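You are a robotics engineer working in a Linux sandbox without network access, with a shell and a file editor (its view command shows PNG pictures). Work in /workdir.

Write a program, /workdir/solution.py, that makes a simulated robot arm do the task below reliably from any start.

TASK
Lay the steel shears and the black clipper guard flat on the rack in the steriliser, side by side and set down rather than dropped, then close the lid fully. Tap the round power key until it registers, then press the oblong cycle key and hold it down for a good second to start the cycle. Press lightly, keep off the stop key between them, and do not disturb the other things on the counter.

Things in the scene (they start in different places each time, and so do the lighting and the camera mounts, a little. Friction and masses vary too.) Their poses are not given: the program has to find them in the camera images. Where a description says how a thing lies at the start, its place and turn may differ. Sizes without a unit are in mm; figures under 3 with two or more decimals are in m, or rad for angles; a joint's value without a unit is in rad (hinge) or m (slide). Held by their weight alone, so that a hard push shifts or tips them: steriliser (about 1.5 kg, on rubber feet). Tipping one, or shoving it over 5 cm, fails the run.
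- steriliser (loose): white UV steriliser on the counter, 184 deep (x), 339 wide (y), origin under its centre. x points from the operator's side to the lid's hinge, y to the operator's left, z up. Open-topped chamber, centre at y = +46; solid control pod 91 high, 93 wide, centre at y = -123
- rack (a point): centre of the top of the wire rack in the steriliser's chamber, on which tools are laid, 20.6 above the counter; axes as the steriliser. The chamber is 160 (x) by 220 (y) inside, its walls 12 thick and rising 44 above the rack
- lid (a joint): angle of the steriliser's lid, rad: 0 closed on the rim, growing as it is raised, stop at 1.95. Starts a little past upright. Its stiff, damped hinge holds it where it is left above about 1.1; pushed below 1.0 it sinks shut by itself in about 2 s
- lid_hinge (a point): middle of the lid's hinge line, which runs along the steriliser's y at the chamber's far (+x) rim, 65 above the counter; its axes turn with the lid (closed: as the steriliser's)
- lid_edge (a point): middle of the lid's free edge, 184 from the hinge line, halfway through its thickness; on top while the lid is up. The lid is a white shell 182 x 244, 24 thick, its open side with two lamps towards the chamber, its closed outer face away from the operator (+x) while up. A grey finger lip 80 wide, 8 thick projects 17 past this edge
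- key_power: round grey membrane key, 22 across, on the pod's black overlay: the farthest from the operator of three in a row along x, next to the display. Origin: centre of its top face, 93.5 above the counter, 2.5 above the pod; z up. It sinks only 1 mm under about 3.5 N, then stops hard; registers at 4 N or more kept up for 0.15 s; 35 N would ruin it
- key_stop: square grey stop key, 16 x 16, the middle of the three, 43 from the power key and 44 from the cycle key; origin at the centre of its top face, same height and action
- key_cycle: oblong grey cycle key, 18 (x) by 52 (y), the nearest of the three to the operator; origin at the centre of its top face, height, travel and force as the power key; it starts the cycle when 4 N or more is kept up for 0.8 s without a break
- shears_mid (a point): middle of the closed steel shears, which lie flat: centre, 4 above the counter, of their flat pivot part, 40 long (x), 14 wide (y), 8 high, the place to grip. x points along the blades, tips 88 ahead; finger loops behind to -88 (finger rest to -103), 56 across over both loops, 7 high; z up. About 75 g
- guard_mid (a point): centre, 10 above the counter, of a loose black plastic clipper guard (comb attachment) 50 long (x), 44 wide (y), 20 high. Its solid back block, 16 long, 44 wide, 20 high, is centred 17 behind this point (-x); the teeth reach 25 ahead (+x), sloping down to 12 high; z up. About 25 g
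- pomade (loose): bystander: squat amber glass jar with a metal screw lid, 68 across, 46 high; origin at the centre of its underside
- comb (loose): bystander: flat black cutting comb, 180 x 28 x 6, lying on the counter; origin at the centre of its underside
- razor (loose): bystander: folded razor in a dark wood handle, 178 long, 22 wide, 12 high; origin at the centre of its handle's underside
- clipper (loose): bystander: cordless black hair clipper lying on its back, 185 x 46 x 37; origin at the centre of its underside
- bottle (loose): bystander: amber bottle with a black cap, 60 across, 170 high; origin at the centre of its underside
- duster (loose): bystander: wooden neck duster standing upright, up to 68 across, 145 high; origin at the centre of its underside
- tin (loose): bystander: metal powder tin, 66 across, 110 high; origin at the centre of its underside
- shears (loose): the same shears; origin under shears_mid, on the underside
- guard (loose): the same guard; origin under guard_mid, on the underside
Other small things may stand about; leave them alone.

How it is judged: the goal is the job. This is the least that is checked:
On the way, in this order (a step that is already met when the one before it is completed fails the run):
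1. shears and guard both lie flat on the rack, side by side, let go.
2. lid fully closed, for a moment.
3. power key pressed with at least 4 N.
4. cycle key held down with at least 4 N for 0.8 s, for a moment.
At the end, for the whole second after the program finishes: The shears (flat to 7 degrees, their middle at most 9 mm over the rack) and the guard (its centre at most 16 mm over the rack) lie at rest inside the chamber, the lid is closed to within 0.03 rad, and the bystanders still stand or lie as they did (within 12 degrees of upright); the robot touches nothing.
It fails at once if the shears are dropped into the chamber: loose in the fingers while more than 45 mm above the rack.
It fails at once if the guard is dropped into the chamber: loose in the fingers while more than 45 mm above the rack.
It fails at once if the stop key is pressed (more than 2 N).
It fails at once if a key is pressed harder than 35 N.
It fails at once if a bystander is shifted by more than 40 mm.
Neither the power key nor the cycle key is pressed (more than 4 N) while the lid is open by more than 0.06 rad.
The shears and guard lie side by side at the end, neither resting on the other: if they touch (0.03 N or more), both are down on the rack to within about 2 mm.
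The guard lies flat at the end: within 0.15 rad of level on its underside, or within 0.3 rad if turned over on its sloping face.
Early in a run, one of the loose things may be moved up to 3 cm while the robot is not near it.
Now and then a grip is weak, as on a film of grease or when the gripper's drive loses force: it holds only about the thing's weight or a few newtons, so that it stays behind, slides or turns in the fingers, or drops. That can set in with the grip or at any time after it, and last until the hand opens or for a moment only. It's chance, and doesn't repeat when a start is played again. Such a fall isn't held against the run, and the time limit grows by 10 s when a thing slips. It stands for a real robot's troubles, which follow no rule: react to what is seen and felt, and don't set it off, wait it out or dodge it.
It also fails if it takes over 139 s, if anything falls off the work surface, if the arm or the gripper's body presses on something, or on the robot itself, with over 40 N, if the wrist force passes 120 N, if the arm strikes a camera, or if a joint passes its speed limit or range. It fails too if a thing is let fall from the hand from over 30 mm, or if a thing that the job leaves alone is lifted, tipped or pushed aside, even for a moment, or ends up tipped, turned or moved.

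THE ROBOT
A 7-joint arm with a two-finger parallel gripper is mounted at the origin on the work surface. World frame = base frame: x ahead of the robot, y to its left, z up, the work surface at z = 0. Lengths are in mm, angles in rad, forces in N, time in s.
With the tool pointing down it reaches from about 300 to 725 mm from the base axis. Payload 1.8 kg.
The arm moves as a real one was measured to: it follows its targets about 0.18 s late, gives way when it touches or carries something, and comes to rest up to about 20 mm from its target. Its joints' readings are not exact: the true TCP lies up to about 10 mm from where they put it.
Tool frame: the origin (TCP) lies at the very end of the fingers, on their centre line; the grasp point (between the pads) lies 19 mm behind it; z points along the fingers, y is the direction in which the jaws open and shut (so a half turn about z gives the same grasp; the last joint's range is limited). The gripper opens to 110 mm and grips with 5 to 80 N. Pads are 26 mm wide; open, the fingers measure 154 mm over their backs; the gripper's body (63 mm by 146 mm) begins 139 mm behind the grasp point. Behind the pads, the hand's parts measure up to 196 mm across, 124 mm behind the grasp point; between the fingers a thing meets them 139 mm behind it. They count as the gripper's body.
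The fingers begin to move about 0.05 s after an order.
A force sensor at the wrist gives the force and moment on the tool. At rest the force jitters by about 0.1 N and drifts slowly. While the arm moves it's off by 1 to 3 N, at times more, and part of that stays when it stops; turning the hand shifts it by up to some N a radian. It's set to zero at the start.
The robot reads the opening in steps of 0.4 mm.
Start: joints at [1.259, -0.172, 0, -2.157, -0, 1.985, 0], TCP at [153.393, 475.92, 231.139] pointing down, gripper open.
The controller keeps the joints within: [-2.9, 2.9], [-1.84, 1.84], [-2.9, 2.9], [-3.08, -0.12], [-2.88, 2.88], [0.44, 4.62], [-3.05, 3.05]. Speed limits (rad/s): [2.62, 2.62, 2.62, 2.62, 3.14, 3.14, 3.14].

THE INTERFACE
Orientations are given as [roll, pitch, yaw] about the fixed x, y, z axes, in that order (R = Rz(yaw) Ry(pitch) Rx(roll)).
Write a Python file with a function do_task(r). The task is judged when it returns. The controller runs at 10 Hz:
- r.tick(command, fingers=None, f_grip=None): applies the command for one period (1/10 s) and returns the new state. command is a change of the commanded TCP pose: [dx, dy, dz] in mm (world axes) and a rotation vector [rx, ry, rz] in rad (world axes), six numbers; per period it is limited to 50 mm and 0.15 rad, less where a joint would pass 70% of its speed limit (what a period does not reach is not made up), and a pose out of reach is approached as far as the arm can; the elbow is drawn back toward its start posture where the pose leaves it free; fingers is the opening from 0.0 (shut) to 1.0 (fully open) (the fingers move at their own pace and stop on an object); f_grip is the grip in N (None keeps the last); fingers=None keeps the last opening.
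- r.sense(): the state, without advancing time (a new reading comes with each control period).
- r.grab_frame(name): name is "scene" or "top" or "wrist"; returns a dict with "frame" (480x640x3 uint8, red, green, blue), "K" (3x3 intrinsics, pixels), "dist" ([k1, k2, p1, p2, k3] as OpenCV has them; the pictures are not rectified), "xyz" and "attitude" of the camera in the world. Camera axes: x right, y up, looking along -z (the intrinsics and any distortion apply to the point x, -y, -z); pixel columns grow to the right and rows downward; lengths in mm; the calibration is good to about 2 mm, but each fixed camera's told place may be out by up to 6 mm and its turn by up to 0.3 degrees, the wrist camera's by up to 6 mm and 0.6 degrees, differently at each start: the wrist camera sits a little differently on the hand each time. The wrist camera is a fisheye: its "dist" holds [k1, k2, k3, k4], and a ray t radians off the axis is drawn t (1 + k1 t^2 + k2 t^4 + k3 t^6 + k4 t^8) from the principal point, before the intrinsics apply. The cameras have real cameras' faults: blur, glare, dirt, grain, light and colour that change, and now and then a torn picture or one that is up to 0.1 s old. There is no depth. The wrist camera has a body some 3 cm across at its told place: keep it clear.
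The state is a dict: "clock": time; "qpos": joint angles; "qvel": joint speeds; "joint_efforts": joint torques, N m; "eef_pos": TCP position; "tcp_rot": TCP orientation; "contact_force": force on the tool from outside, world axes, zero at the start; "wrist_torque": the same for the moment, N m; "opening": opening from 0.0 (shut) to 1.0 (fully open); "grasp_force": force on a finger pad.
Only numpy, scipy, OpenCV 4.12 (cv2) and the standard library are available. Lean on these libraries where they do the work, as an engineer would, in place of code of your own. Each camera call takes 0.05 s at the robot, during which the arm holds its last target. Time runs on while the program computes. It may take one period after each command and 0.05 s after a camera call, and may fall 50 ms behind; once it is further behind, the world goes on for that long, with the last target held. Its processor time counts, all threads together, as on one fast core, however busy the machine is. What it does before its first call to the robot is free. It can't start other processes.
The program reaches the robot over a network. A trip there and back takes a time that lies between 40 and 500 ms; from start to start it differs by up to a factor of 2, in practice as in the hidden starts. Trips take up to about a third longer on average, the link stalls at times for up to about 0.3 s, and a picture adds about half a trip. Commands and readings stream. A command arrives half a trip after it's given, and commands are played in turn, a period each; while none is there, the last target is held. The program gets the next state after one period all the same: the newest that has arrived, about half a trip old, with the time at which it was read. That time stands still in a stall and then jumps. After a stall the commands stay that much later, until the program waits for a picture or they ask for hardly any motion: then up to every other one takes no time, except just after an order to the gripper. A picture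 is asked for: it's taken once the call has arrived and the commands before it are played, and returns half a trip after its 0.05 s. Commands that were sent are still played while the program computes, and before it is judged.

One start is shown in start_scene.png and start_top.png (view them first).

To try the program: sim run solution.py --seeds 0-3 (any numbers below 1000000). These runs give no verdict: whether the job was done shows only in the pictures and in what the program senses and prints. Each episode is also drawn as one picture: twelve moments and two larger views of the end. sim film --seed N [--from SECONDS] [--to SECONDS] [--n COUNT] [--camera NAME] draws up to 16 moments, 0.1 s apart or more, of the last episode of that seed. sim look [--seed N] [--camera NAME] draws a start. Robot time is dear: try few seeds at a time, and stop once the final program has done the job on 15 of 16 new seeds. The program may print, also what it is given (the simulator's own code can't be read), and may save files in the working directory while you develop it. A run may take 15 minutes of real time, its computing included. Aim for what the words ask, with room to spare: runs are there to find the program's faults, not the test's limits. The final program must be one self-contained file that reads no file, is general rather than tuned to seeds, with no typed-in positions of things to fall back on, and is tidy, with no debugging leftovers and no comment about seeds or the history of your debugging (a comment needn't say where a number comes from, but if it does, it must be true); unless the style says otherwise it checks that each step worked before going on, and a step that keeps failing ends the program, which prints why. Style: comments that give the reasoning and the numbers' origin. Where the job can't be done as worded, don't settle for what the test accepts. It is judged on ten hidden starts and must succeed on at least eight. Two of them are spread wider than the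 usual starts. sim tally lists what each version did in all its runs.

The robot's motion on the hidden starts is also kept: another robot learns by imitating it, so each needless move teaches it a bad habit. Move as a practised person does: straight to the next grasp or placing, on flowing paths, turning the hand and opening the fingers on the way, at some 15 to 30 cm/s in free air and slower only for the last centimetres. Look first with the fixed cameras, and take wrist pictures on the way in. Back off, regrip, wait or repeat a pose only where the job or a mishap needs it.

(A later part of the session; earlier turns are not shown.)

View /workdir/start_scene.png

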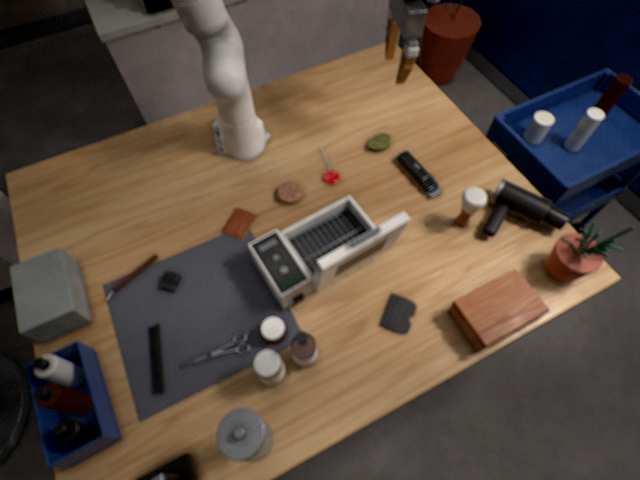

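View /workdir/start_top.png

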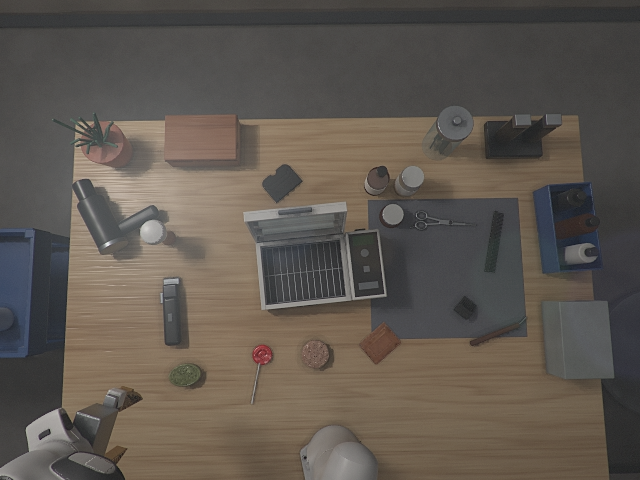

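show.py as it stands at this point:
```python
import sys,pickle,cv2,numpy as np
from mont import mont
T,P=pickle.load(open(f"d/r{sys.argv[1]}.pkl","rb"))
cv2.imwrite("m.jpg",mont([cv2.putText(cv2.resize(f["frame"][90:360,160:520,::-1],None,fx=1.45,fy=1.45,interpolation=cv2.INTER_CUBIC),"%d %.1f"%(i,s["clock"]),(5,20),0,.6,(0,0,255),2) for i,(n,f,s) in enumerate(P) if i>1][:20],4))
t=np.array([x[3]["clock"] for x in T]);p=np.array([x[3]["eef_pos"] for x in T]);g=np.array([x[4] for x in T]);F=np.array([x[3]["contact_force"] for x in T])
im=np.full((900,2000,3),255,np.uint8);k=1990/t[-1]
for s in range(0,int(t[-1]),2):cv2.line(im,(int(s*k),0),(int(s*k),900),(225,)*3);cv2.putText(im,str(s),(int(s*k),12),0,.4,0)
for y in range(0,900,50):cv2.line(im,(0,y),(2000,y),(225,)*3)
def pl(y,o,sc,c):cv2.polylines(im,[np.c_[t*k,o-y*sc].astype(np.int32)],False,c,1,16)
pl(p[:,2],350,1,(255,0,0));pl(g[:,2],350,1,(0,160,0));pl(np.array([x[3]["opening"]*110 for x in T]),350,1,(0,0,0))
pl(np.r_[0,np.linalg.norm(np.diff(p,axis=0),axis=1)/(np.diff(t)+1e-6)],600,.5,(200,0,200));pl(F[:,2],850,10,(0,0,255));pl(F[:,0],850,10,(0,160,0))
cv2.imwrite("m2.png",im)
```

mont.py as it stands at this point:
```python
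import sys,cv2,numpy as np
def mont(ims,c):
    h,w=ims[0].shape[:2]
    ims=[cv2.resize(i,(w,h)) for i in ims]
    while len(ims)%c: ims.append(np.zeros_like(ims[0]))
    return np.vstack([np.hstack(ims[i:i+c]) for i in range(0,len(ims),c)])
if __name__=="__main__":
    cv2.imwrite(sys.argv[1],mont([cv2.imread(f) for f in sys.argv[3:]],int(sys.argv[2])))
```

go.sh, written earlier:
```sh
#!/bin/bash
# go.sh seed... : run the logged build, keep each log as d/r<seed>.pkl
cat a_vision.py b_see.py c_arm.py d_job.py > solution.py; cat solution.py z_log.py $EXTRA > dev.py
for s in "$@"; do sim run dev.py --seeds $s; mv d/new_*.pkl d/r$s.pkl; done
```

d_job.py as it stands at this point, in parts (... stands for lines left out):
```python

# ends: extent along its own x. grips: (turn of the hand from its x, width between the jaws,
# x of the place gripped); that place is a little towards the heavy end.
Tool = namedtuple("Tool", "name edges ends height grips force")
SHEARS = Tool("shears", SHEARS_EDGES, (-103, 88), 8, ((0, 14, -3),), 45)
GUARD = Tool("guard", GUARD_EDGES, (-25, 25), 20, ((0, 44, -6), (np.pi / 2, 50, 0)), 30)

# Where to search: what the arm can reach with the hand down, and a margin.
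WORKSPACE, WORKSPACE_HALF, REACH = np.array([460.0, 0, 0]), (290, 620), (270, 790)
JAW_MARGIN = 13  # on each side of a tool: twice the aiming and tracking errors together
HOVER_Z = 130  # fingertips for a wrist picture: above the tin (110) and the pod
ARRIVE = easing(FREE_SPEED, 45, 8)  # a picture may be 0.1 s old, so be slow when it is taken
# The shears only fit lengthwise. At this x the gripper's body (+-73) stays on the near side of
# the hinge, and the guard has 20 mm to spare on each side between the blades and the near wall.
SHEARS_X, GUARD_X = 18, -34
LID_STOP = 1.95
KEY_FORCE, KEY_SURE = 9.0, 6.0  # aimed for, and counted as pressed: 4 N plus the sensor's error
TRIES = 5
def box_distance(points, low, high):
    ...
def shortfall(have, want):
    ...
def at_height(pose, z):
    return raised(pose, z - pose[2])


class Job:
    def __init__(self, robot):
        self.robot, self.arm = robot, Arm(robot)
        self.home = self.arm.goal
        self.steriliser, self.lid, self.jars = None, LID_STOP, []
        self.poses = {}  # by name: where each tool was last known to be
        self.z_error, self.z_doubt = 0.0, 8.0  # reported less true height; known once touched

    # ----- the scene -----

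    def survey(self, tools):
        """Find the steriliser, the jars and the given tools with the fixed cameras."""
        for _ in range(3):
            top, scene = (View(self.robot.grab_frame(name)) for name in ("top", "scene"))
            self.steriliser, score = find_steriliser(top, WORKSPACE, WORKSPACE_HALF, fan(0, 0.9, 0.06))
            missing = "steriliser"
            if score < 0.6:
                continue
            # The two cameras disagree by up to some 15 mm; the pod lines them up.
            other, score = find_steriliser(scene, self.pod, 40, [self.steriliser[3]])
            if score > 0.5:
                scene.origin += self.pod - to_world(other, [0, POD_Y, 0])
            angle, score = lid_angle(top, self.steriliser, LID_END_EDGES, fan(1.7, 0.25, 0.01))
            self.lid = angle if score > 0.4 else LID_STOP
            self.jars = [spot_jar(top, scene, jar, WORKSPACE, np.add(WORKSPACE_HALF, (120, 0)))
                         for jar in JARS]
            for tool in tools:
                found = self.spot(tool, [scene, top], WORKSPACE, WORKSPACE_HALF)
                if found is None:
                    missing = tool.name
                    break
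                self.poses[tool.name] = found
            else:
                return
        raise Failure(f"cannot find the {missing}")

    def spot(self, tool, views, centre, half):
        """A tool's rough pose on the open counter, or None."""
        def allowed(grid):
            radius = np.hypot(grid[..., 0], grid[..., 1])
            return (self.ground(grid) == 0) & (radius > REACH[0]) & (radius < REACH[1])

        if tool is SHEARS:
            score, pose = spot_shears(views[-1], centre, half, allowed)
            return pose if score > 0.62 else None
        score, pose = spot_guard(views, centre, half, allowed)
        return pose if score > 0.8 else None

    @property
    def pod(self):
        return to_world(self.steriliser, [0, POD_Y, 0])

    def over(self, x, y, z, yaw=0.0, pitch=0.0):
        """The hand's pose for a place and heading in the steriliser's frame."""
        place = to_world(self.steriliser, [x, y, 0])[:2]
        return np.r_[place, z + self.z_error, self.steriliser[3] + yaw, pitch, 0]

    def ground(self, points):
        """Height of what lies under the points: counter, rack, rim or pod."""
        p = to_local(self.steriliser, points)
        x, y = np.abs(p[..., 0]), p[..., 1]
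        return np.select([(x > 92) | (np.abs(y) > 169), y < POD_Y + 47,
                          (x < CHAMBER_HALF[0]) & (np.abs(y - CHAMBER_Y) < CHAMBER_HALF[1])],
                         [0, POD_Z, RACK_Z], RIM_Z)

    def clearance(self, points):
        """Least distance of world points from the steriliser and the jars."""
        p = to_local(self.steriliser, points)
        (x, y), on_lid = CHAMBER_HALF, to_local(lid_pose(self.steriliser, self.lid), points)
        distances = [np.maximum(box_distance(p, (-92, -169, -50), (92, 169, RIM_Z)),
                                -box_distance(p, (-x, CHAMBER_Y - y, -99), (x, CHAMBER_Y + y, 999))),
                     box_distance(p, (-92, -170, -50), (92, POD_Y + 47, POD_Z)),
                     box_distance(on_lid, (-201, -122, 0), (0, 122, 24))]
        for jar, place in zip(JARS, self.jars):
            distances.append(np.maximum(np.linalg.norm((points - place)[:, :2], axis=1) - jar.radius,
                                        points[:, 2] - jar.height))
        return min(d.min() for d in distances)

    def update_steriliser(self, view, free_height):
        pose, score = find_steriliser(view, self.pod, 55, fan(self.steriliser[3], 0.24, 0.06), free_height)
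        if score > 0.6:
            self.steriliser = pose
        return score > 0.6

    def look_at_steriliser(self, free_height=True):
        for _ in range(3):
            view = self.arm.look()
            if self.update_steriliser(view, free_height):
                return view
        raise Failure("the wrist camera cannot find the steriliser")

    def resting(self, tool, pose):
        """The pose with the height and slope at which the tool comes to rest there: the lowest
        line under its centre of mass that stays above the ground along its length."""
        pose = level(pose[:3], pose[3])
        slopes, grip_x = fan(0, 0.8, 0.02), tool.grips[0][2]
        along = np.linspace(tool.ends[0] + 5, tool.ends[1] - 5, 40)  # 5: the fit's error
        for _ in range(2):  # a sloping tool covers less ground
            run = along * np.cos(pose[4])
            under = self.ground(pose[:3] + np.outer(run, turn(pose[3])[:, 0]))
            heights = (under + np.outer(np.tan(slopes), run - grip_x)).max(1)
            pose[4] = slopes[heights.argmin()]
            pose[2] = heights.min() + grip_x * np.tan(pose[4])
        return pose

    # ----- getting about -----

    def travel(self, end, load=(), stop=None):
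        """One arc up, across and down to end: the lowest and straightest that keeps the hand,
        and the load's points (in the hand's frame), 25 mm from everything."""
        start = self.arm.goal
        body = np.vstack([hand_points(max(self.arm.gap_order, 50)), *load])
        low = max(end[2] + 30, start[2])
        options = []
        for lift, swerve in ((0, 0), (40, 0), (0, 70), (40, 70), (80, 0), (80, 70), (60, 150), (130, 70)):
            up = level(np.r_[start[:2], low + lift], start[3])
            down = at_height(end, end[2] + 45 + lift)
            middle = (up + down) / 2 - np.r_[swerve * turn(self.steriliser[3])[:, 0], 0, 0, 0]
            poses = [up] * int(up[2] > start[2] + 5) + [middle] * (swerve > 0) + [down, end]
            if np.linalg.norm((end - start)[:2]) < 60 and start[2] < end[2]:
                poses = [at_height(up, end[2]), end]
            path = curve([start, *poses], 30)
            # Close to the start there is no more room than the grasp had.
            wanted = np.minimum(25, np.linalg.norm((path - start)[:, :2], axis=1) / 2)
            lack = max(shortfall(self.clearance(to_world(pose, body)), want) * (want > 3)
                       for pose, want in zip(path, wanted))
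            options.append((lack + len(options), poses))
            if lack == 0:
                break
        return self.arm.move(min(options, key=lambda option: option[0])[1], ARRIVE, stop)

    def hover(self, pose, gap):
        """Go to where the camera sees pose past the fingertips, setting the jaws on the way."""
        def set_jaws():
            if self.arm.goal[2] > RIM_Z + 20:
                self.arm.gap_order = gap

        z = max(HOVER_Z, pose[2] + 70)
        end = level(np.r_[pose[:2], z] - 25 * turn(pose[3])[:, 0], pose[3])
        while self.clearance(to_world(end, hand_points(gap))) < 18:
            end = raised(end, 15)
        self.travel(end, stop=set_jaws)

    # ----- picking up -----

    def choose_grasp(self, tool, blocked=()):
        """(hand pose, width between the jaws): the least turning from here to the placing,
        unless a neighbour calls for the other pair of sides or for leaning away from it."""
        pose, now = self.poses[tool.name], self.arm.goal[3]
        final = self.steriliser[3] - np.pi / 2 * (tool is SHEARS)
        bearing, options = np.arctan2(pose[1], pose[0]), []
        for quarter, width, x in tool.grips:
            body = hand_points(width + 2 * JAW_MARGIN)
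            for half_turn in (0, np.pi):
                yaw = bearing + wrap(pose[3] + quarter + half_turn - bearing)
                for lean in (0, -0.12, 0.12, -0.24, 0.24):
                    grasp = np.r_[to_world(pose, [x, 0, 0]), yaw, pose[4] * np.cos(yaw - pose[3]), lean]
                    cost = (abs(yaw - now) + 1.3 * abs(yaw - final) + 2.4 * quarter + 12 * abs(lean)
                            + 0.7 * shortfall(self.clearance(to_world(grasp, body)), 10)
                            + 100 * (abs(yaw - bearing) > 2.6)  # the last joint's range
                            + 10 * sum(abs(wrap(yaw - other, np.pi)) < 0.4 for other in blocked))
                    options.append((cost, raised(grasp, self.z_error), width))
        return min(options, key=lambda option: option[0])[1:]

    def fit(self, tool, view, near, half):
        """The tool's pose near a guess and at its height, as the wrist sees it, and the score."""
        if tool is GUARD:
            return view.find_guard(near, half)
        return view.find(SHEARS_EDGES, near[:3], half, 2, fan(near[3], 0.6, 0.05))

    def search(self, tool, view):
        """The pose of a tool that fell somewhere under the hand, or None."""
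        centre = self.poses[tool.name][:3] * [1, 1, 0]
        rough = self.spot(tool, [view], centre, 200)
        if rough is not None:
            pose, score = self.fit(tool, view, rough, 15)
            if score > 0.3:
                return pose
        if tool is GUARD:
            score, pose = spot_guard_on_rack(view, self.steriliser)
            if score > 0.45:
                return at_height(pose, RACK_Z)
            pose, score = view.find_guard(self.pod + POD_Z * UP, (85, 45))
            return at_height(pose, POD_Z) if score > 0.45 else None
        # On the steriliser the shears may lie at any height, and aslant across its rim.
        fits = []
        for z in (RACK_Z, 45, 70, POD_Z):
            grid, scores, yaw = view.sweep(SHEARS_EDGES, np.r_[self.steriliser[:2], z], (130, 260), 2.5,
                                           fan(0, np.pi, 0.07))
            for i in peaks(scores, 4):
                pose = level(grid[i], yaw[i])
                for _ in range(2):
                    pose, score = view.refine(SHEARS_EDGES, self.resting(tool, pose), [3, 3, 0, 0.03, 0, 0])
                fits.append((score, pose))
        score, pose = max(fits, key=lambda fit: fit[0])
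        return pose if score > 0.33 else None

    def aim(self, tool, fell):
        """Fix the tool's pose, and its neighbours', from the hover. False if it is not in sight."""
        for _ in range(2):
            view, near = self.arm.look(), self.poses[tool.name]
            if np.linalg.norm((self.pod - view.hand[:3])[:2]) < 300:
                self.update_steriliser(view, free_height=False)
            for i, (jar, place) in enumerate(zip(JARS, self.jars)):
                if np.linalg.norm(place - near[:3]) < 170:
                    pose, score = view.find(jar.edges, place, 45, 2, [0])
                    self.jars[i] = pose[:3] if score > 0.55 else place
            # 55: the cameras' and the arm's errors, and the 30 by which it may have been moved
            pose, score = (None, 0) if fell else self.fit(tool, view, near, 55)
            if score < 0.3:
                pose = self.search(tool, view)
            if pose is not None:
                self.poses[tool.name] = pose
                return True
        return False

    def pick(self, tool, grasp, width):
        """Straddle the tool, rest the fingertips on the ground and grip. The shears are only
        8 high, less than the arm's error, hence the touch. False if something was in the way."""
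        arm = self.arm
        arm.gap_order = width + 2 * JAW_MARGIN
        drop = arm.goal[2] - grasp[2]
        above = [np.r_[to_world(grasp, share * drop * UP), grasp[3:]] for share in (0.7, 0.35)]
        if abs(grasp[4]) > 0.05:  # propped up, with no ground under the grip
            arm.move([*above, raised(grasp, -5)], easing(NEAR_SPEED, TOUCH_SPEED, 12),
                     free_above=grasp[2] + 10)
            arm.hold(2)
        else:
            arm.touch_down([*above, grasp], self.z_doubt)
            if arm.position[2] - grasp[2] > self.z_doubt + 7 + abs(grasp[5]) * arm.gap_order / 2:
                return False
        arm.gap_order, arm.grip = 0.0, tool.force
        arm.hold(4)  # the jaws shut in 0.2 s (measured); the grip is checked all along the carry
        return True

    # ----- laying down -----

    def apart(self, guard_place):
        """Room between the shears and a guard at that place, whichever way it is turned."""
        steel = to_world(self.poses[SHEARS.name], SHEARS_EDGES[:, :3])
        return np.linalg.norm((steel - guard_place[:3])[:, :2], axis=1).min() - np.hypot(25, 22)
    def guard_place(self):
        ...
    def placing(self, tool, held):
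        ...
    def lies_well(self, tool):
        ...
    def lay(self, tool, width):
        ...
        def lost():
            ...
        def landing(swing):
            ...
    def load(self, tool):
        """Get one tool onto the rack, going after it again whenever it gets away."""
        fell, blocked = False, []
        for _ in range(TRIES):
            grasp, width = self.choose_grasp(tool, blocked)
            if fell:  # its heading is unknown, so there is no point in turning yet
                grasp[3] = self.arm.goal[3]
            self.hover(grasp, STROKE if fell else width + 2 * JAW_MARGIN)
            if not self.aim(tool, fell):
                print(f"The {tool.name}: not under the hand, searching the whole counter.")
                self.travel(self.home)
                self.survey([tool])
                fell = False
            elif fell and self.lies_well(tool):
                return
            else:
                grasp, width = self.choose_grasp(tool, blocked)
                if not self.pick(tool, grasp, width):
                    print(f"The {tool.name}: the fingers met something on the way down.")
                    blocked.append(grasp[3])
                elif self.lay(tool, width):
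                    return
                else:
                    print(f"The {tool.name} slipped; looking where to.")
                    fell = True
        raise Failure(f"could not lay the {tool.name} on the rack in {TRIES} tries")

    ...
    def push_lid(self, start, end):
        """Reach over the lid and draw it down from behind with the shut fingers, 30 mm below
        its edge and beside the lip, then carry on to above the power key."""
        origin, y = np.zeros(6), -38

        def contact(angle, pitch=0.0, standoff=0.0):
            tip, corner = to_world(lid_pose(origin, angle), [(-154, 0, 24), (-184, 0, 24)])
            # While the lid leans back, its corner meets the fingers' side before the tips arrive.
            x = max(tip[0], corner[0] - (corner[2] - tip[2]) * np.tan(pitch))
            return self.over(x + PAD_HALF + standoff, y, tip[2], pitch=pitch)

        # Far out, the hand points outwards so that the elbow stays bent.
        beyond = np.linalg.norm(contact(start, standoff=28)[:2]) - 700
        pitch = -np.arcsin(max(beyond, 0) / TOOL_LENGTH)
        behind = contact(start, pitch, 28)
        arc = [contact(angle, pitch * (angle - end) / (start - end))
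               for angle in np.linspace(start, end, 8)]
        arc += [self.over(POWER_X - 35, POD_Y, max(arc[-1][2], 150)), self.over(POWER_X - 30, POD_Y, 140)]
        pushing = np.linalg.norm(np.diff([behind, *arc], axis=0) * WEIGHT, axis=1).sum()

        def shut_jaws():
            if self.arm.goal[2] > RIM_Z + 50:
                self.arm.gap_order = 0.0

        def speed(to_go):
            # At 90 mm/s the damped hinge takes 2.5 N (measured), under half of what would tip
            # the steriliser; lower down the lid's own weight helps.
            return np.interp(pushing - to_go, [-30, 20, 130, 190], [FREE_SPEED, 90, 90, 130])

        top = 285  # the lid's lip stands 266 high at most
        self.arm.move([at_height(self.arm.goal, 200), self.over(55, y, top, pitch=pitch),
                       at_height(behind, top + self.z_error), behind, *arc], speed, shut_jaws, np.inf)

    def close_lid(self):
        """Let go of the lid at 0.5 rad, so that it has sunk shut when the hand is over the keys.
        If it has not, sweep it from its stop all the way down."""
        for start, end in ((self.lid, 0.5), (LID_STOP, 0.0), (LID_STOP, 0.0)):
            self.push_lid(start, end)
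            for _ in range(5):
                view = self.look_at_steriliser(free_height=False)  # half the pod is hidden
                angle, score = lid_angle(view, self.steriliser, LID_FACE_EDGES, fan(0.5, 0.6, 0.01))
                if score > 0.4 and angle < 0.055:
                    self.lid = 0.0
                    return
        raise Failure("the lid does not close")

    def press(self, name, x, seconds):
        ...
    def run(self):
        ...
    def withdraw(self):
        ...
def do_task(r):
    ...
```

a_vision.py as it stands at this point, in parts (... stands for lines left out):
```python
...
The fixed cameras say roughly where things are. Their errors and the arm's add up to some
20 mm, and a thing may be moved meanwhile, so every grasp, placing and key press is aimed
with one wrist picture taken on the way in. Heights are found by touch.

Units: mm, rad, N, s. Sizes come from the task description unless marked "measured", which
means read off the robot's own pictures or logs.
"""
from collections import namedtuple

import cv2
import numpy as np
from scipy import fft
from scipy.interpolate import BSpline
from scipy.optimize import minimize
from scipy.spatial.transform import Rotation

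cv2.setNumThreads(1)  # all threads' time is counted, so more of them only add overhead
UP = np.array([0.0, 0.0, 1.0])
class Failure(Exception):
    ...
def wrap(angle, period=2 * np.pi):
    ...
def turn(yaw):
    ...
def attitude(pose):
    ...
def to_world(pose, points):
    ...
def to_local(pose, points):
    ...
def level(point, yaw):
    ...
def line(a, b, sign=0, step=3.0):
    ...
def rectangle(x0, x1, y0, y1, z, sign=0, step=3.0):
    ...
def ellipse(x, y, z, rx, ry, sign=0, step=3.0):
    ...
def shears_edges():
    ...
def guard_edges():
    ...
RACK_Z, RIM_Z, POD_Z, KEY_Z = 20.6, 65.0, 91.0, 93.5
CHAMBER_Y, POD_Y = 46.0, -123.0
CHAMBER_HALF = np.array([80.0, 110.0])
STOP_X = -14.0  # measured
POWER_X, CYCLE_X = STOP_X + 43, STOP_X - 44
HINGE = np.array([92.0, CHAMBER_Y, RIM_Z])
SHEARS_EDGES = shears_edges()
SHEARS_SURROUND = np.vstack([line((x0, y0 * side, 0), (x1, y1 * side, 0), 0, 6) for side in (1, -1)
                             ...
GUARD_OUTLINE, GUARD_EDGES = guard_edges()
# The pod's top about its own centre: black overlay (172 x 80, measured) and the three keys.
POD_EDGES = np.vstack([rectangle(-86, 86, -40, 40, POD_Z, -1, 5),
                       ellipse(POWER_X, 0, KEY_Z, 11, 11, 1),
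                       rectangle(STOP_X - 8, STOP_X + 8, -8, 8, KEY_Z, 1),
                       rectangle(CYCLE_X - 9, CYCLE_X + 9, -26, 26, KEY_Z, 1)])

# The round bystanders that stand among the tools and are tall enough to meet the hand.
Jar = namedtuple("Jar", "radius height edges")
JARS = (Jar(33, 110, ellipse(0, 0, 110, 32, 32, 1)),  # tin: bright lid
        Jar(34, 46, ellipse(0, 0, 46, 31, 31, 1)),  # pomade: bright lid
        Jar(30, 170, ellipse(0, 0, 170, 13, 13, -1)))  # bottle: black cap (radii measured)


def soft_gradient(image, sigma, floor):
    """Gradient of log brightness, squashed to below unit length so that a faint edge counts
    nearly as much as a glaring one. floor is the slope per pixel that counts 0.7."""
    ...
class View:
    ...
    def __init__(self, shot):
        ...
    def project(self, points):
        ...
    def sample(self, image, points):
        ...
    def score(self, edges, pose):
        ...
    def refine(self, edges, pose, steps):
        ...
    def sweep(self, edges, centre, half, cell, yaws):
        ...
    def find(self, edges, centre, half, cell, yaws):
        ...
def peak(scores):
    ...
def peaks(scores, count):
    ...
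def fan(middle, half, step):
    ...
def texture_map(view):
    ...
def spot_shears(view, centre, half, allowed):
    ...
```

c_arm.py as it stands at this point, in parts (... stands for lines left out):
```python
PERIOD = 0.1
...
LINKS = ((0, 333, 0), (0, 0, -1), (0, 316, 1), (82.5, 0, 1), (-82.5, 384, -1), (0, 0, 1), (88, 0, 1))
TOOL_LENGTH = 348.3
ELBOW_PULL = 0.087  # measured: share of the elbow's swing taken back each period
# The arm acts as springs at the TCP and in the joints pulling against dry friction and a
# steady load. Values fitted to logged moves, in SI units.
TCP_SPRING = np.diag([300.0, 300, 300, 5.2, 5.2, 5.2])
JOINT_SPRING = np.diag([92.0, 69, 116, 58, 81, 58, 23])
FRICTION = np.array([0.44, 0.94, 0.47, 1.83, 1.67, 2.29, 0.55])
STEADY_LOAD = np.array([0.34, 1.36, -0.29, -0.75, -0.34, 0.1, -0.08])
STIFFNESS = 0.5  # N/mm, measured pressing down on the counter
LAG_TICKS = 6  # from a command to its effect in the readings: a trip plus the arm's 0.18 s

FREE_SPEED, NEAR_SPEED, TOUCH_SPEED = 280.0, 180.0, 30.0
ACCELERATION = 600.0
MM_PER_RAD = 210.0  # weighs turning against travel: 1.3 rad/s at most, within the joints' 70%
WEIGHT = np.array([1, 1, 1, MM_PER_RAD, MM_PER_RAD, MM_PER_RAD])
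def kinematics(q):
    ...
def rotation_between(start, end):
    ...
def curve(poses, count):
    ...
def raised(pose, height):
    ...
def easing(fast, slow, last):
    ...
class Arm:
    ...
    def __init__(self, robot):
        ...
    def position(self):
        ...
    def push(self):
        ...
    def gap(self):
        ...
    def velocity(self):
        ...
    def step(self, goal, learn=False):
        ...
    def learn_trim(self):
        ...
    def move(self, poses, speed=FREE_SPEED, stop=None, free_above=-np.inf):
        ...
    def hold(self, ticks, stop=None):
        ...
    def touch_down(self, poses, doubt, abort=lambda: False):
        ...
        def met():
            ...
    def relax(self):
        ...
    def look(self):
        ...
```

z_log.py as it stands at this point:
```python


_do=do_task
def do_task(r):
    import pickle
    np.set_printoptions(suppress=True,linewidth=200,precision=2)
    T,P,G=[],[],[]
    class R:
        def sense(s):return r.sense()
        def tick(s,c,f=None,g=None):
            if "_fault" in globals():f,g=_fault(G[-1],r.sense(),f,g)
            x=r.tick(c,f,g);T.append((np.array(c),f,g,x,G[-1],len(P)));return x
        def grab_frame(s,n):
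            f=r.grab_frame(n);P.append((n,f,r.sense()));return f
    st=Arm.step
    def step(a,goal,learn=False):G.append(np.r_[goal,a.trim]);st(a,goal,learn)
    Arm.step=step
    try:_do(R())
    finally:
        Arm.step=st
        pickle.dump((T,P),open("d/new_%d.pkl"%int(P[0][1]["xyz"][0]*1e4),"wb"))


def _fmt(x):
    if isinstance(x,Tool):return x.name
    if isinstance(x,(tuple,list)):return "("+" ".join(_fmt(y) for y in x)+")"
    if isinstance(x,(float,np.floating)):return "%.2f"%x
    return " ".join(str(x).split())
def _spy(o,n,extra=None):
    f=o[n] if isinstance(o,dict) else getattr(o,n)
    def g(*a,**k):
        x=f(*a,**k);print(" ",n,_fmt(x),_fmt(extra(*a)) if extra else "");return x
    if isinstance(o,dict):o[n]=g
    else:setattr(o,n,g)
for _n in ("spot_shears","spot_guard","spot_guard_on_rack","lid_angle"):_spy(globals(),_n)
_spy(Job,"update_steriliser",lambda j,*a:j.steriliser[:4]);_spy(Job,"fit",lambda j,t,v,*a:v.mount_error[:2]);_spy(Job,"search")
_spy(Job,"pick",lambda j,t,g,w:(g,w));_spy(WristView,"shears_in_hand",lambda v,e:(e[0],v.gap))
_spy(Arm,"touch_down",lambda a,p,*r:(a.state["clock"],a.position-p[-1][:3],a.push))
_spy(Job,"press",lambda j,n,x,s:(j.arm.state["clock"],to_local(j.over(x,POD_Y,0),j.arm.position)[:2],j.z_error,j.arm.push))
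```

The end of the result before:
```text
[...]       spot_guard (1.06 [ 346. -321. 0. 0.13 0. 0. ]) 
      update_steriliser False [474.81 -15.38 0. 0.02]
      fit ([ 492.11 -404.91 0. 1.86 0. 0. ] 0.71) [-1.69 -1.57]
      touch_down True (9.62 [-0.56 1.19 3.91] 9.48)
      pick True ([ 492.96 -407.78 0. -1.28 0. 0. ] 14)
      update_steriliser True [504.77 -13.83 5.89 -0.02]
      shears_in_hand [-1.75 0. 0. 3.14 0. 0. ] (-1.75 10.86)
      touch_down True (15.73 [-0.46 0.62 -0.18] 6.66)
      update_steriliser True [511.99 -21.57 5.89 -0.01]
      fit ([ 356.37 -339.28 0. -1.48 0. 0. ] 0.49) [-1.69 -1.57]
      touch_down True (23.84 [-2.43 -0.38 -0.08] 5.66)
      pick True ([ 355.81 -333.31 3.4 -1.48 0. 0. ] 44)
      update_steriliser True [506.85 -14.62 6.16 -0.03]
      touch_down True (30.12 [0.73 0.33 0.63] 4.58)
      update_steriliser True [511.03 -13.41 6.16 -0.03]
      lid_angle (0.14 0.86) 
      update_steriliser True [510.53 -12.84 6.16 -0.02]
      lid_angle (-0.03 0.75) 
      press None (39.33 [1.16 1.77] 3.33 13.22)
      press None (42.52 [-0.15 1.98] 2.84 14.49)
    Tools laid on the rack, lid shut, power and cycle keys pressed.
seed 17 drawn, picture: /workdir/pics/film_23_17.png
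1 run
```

```bash
cd /workdir; python3 show.py 28; cp m2.png m3.png; python3 - <<'E'
import pickle,cv2,numpy as np
from mont import mont
O=[]
for n,I in ((28,(2,3)),(4,(2,3,4,5,7)),(17,(2,3,4,5,7))):
    T,P=pickle.load(open(f"d/r{n}.pkl","rb"))
    O+=[cv2.resize(P[i][1]["frame"][90:360,160:520,::-1],None,fx=1.45,fy=1.45,interpolation=2) for i in I]
    if n!=17:print([(round(x[3]["clock"],1),round(float(x[3]["eef_pos"][2]),1),round(x[3]["opening"]*110,1),round(x[3]["grasp_force"]),round(float(x[3]["contact_force"][2]))) for x in T if (7.4<x[3]["clock"]<9 if n==28 else 9.2<x[3]["clock"]<13)])
cv2.imwrite("m.jpg",mont(O,4))
E
```

View /workdir/m.jpg

```text
[(7.5, 7.4, 39.9, 3, 6), (7.5, 7.5, 39.9, 3, 6), (7.6, 7.8, 39.9, 2, 4), (7.7, 7.5, 39.9, 4, 7), (7.9, 7.5, 39.9, 5, 9), (8.0, 7.9, 33.3, 0, 0), (8.1, 9.0, 6.0, 7, 6), (8.2, 10.8, 0.7, 0, 1), (8.3, 10.6, 0.4, 1, 2), (8.4, 10.6, 0.4, 1, 3), (8.5, 10.6, 0.4, 1, 2), (8.5, 10.7, 0.4, 1, 2), (8.6, 11.2, 0.4, 0, 0), (8.8, 14.9, 0.4, 0, -1), (8.9, 24.4, 0.4, 0, -2), (8.9, 39.4, 0.4, 0, -1)]
[(9.3, 3.6, 39.9, 5, 10), (9.4, 3.4, 39.9, 6, 12), (9.5, 3.3, 39.9, 7, 14), (9.6, 3.6, 39.9, 5, 11), (9.7, 4.3, 25.9, 0, 1), (9.8, 4.2, 11.2, 46, 4), (9.9, 4.1, 11.2, 46, 5), (10.0, 4.0, 11.9, 9, 2), (10.1, 3.9, 12.6, 8, 3), (10.2, 4.2, 12.6, 7, 0), (10.3, 6.2, 12.3, 8, -2), (10.4, 11.8, 8.4, 45, -3), (10.5, 26.9, 7.7, 45, -3), (10.6, 44.7, 7.7, 45, -2), (10.7, 71.2, 7.7, 45, -1), (10.8, 109.0, 7.7, 45, -1), (10.9, 131.2, 7.7, 45, 0), (11.0, 153.9, 7.7, 45, 1), (11.1, 173.2, 7.7, 45, 1), (11.2, 185.1, 7.7, 45, 0), (11.3, 193.7, 7.7, 45, -1), (11.4, 200.0, 7.7, 45, 0), (11.5, 203.1, 7.7, 45, -1), (11.6, 206.0, 7.7, 45, -1), (11.6, 207.0, 7.7, 45, -1), (11.8, 208.4, 7.7, 45, -1), (11.9, 208.2, 7.7, 45, 0), (12.0, 207.9, 7.7, 45, 0), (12.1, 207.3, 7.7, 45, -1), (12.2, 205.3, 7.7, 45, 0), (12.3, 200.1, 7.7, 45, -1), (12.4, 192.2, 7.7, 45, 0), (12.5, 180.4, 7.7, 45, 0), (12.6, 170.0, 7.7, 45, -1)]
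```

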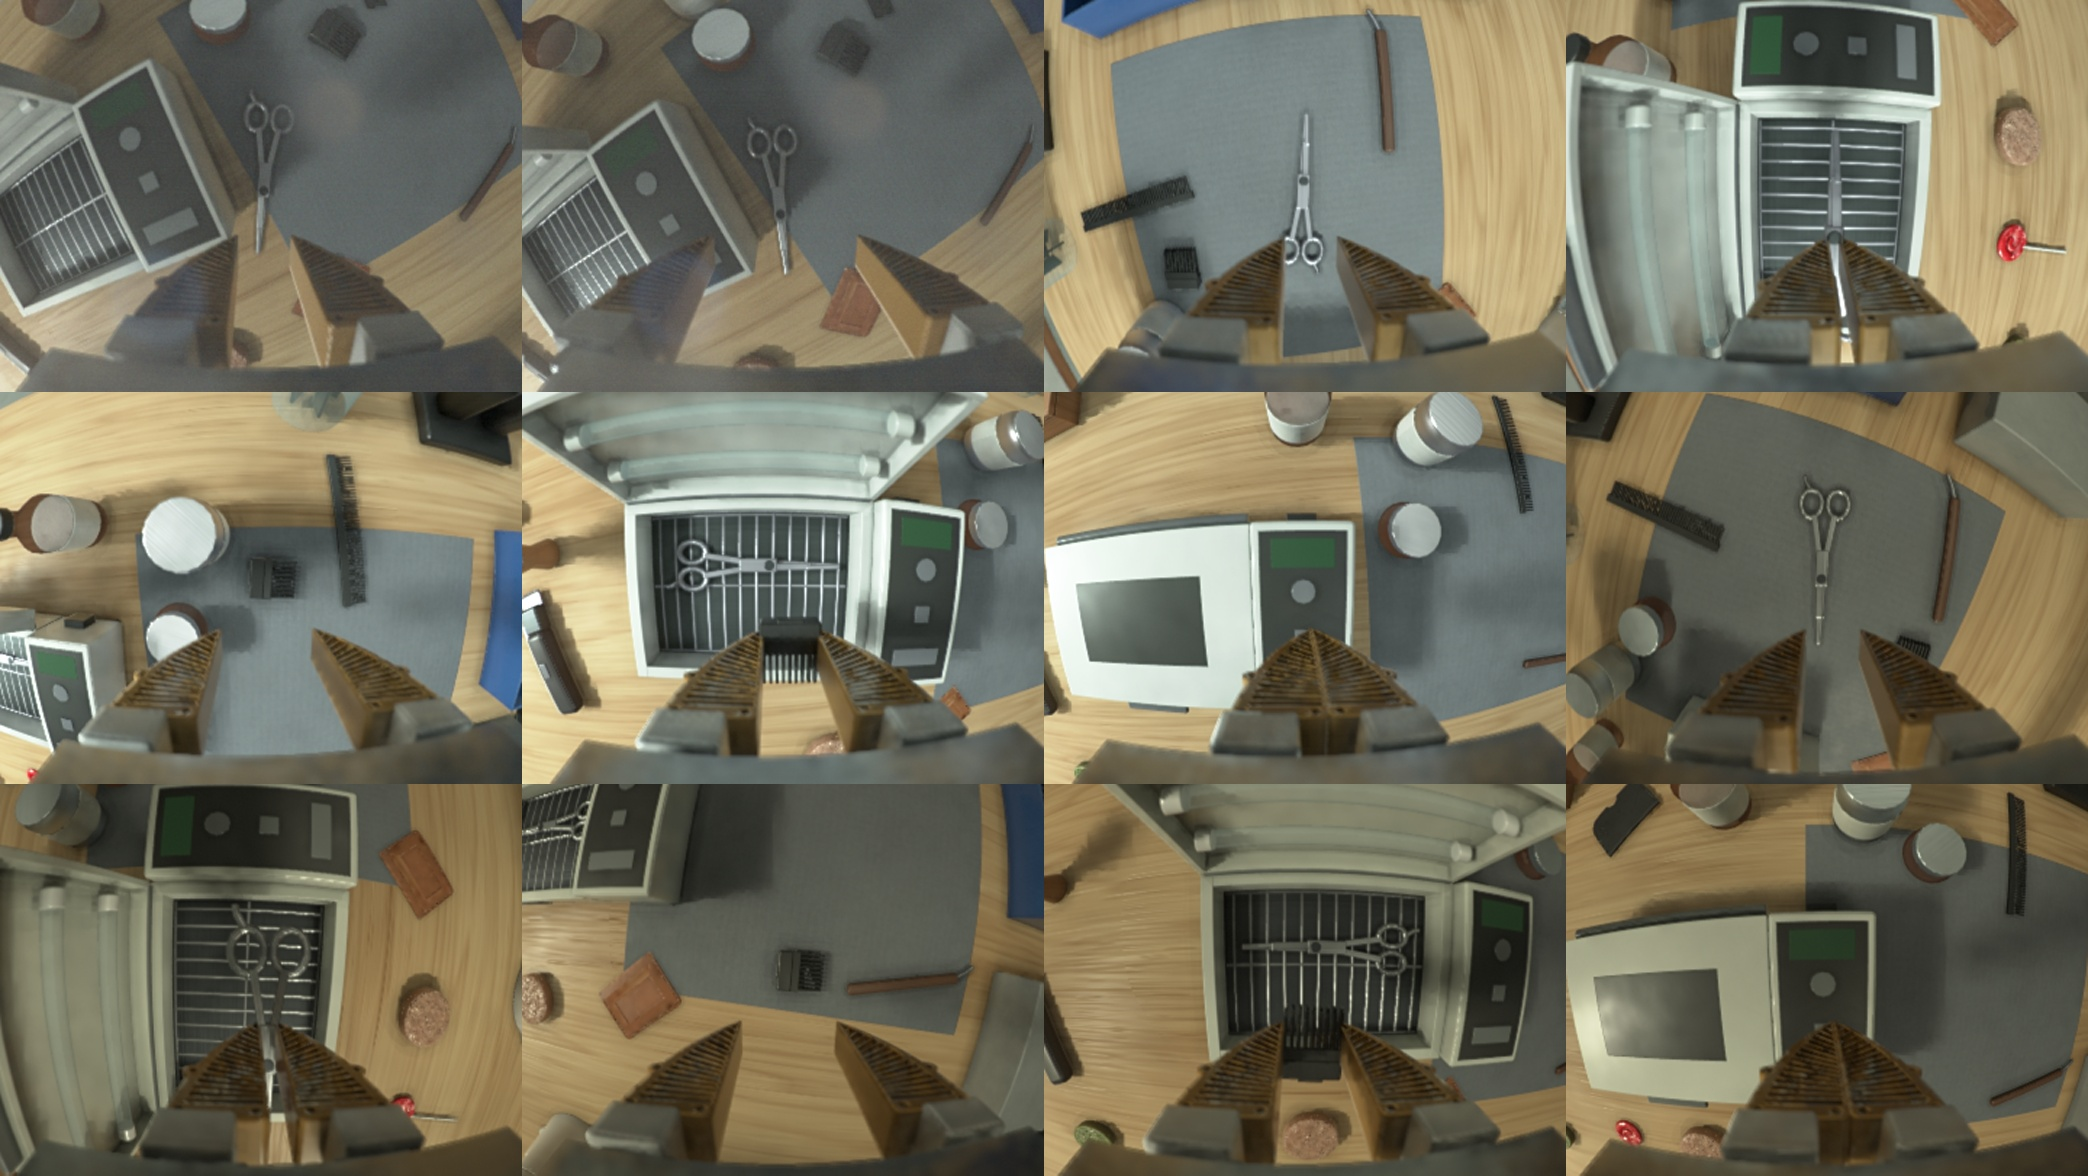

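```bash
cd /workdir; cat > ed.py <<'E'
def ed(f,*pairs):
    s=open(f).read()
    for a,b in zip(pairs[::2],pairs[1::2]):
        assert a in s,a
        s=s.replace(a,b)
    open(f,"w").write(s)
E
python3 - <<'E'
from ed import ed
s=open("d_job.py").read()
i=s.index("    def choose_grasp");j=s.index("    def fit(")
s=s[:i]+'''    def choose_grasp(self, tool, blocked):
        """The grasp with the least turning from here to the placing, unless a neighbour calls
        for the other pair of sides, narrower jaws or leaning away from it. Leaning lifts one
        fingertip; at 0.24 rad that one passes over the shears (measured), so 0.16 is the most."""
        pose, now = self.poses[tool.name], self.arm.goal[3]
        final = self.steriliser[3] - np.pi / 2 * (tool is SHEARS)
        bearing, options = np.arctan2(pose[1], pose[0]), []
        styles = [(JAW_MARGIN, 0)] + [(TIGHT_MARGIN, lean) for lean in fan(0, 0.16, 0.08)]
        for (quarter, width, x), half_turn, (margin, lean) in product(tool.grips, (0, np.pi), styles):
            yaw = bearing + wrap(pose[3] + quarter + half_turn - bearing)
            hand = np.r_[to_world(pose, [x, 0, 0]), yaw, pose[4] * np.cos(yaw - pose[3]), lean]
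            gap = width + 2 * margin
            cost = (abs(yaw - now) + 1.3 * abs(yaw - final) + 0.3 * quarter
                    + 0.2 * (JAW_MARGIN - margin) + 20 * abs(lean)
                    + 0.7 * shortfall(self.clearance(to_world(hand, hand_points(gap))), 7)
                    + 100 * (abs(yaw - bearing) > 2.6)  # the last joint's range
                    + 10 * sum(abs(wrap(yaw - other, np.pi)) < 0.4 for other in blocked))
            options.append((cost, Grasp(raised(hand, self.z_error), width, gap)))
        return min(options, key=lambda option: option[0])[1]

'''+s[j:]
i=s.index("    def pick(");j=s.index("    # ----- laying")
s=s[:i]+'''    def pick(self, tool, grasp):
        """Straddle the tool, rest the fingertips on the ground and grip. The shears are only
        8 high, less than the arm's error, hence the touch. False if something was in the way."""
        arm, hand = self.arm, grasp.hand
        arm.gap_order, arm.grip = grasp.gap, tool.force
        drop = arm.goal[2] - hand[2]
        above = [np.r_[to_world(hand, share * drop * UP), hand[3:]] for share in (0.75, 0.4, 0.05)]
        if abs(hand[4]) > 0.05:  # propped up, with no ground under the grip
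            arm.move([*above, raised(hand, -5)], easing(NEAR_SPEED, TOUCH_SPEED, 12),
                     free_above=hand[2] + 10)
            arm.hold(2)
        else:
            arm.touch_down([*above, hand], self.z_doubt)
            if arm.position[2] - hand[2] > self.z_doubt + 9:
                return False
        if hand[5]:  # leaning: close in gradually, so that the hand sinks as the tips come level
            for gap in np.linspace(grasp.gap, grasp.width + 2, 5)[1:]:
                arm.gap_order = gap
                arm.step(raised(arm.goal, -1.5))
        arm.gap_order = 0.0
        arm.hold(4)  # the jaws shut in 0.2 s (measured); the grip is checked all along the carry
        return True

'''+s[j:]
open("d_job.py","w").write(s)
ed("d_job.py","JAW_MARGIN = 13  # on each side of a tool: twice the aiming and tracking errors together","JAW_MARGIN, TIGHT_MARGIN = 13, 8  # on each side of a tool; aim and tracking miss by about 3",
"\n# Where to search",'Grasp = namedtuple("Grasp", "hand width gap")  # pose, tool\'s width there, opening on the way in\n\n# Where to search',
"grasp, width = self.choose","grasp = self.choose","grasp[3] = self","grasp.hand[3] = self","self.hover(grasp, STROKE if fell else width + 2 * JAW_MARGIN)","self.hover(grasp.hand, STROKE if fell else grasp.gap)",
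"self.pick(tool, grasp, width)","self.pick(tool, grasp)","append(grasp[3])","append(grasp.hand[3])","self.lay(tool, width)","self.lay(tool, grasp.width)","width / 2","width / 4",
"at 0.5 rad","at 0.35 rad","(self.lid, 0.5)","(self.lid, 0.35)","self.over(POWER_X - 35, POD_Y, max(arc[-1][2], 150)), self.over(POWER_X - 30, POD_Y, 140)","self.over(POWER_X - 55, -80, 140), self.over(POWER_X - 40, POD_Y, 135)")
ed("a_vision.py","namedtuple\n\nimport","namedtuple\nfrom itertools import product\n\nimport")
ed("c_arm.py","STIFFNESS = 0.5  # N/mm, measured pressing down on the counter","STIFFNESS = 0.65  # N/mm pressing down; measured 0.5 to 0.8, depending on the reach")
ed("z_log.py","lambda j,t,g,w:(g,w)","lambda j,t,g:g")
E
./go.sh 28 12 21 39; python3 show.py 12
```

View /workdir/m2.png

```text
seed 28: ran (45.41 s, 1.81 s of it while the program computed)
  peaks (forces smoothed over 0.04 s; joint_speed as a share of its limit): {'wrist_N': 13.19, 'joint_speed': 0.45}
  printed:
      lid_angle (1.67 0.73) 
      spot_shears (1.01 [ 455. -120. 0. 2.6 0. 0. ]) 
      spot_guard (1.26 [ 574. -279. 0. 0.47 0. 0. ]) 
      update_steriliser True [555.8 72.03 0. -0.13]
      fit ([ 465.18 -134.8 0. 2.52 0. 0. ] 0.74) [-4.9 -6.5]
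      touch_down True (7.68 [-6.26 0.09 5.25] 6.54)
      pick True ([ 467.62 -136.54 0. -0.62 0. 0.16] 14 30)
      update_steriliser True [549.76 79.89 -1.01 -0.14]
      shears_in_hand [10.86 -0. 14.89 3.14 1.05 0. ] (-1.15 10.86)
      touch_down False (15.48 [ 0.74 -3.5 -24.1 ] 0.25)
    The shears slipped; looking where to.
      update_steriliser True [551.94 78.24 -1.01 -0.16]
      spot_shears (0.41 [650.7 26.46 0. 1.69 0. 0. ]) 
      search [581.04 143.36 20.6 1.39 0. 0. ] 
      update_steriliser False [551.94 78.24 -1.01 -0.16]
      fit ([ 574.1 -291.66 0. -2.68 0. 0. ] 0.40) [-4.9 -6.5]
      touch_down True (26.15 [0.81 1.19 4.19] 6.38)
      pick True ([ 574.1 -291.66 0. -1.11 0. 0. ] 50 76)
      update_steriliser True [555.41 72.9 -1.09 -0.17]
      touch_down True (31.88 [-0.05 -0.33 -0.71] 8.19)
      update_steriliser True [557.87 73.48 -1.09 -0.15]
      lid_angle (-0.01 0.78) 
      press None (39.84 [-0.17 0.88] 3.55 11.48)
      press None (42.88 [-0.09 2.35] 3.11 12.28)
    Tools laid on the rack, lid shut, power and cycle keys pressed.
seed 28 drawn, picture: /workdir/pics/film_24_28.png
1 run
seed 12: ran (44.37 s, 1.01 s of it while the program computed)
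  peaks (forces smoothed over 0.04 s; joint_speed as a share of its limit): {'wrist_N': 14.18, 'joint_speed': 0.44}
  printed:
      lid_angle (1.73 0.83) 
      spot_shears (1.07 [ 645. -305. 0. -0.41 0. 0. ]) 
      spot_guard (1.37 [ 496. -129. 0. 0.81 0. 0. ]) 
      fit ([ 650.89 -319.03 0. -0.41 0. 0. ] 0.85) [-0.8 -1.7]
      touch_down True (9.68 [-1.02 -1.38 4.69] 7.39)
      pick True ([ 648.14 -317.83 0. -0.41 0. 0. ] 14 40)
      update_steriliser True [491.99 281.27 2.46 -0.09]
      shears_in_hand [3.36 0. 0. 0. 0. 0. ] (3.36 11.21)
      touch_down True (17.07 [ 1.08 -0.72 -0.39] 5.77)
      update_steriliser False [491.99 281.27 2.46 -0.09]
      fit ([ 503.58 -138.33 0. -2.36 0. 0. ] 0.63) [-0.8 -1.7]
      touch_down True (23.34 [-0.67 0.61 -0.6 ] 6.53)
      pick True ([ 503.58 -138.33 3.94 -0.79 0. 0. ] 50 76)
      update_steriliser True [493.52 280.67 2.46 -0.09]
      touch_down True (29.68 [-0.35 -1.14 0.36] 8.46)
      update_steriliser True [497.55 282.26 2.46 -0.09]
      lid_angle (0.03 0.80) 
      press None (38.23 [ 0.64 -2.2 ] 3.50 10.35)
      press None (41.58 [-1.48 0.76] 3.01 11.92)
    Tools laid on the rack, lid shut, power and cycle keys pressed.
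seed 12 drawn, picture: /workdir/pics/film_25_12.png
1 run
seed 21: ran (42.73 s, 0.78 s of it while the program computed)
  peaks (forces smoothed over 0.04 s; joint_speed as a share of its limit): {'wrist_N': 14.96, 'joint_speed': 0.45}
  printed:
      lid_angle (1.79 0.80) 
      spot_shears (0.83 [ 582.5 -200. 0. -0.34 0. 0. ]) 
      spot_guard (1.36 [ 451. -513. 0. 1.49 0. 0. ]) 
      fit ([ 583.17 -217.72 0. -0.37 0. 0. ] 0.77) [-1.16 0.14]
      touch_down True (8.39 [-0.33 1.7 3.73] 10.27)
      pick True ([ 580.38 -216.63 0. -0.37 0. 0. ] 14 40)
      update_steriliser True [509.01 229.21 0.96 -0.12]
      shears_in_hand [3.87 0. 0. 0. 0. 0. ] (3.87 11.21)
      touch_down True (14.86 [ 0.41 -0.42 0.39] 7.59)
      fit ([ 464.59 -537.6 0. 4.67 0. 0. ] 0.56) [-1.16 0.14]
      touch_down True (21.73 [-0.02 -0.15 0.67] 8.08)
      pick True ([ 464.85 -531.6 3.83 -1.62 0. 0. ] 44 70)
      update_steriliser True [511.66 228.23 1.96 -0.12]
      touch_down True (28.79 [-1.08 -0.42 -1.05] 8.89)
      update_steriliser True [514.03 229.24 1.96 -0.12]
      lid_angle (0.00 0.83) 
      press None (36.92 [ 0.75 -1.27] 3.56 9.79)
      press None (40.08 [-1.54 1.16] 3.04 11.81)
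    Tools laid on the rack, lid shut, power and cycle keys pressed.
seed 21 drawn, picture: /workdir/pics/film_26_21.png
1 run
seed 39: ran (41.79 s, 0.9 s of it while the program computed)
  peaks (forces smoothed over 0.04 s; joint_speed as a share of its limit): {'wrist_N': 14.11, 'joint_speed': 0.46}
  printed:
      lid_angle (1.78 0.87) 
      spot_shears (1.07 [ 495. -322.5 0. 2.25 0. 0. ]) 
      spot_guard (1.00 [ 508. -219. 0. -1.06 0. 0. ]) 
      fit ([ 498.65 -332.21 0. 2.23 0. 0. ] 0.86) [-1.49 1.5 ]
      touch_down True (8.51 [-0.14 1.7 3.8 ] 7.08)
      pick True ([ 500.5 -334.57 0. -0.91 0. 0. ] 14 40)
      update_steriliser True [508.76 168.31 -0.59 -0.04]
      shears_in_hand [-1.6 0. 0. 3.14 0. 0. ] (-1.60 11.21)
      touch_down True (14.88 [-0.12 -0.53 0.33] 6.00)
      update_steriliser False [508.76 168.31 -0.59 -0.04]
      fit ([ 516.94 -215.58 0. 6.67 0. 0. ] 0.42) [-1.49 1.5 ]
      touch_down True (22.11 [-1.84 1.41 0.35] 5.00)
      pick True ([ 511.39 -217.84 3.73 0.39 0. 0. ] 44 70)
      update_steriliser True [508.36 166.58 -0.59 -0.04]
      touch_down True (27.84 [ 0.62 -0.27 0.31] 3.75)
      update_steriliser True [512.05 167.89 -0.59 -0.04]
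      lid_angle (0.02 0.81) 
      press None (36.15 [-0.45 -1.01] 3.51 10.79)
      press None (39.23 [-0.5 1.98] 3.00 12.39)
    Tools laid on the rack, lid shut, power and cycle keys pressed.
seed 39 drawn, picture: /workdir/pics/film_27_39.png
1 run
```

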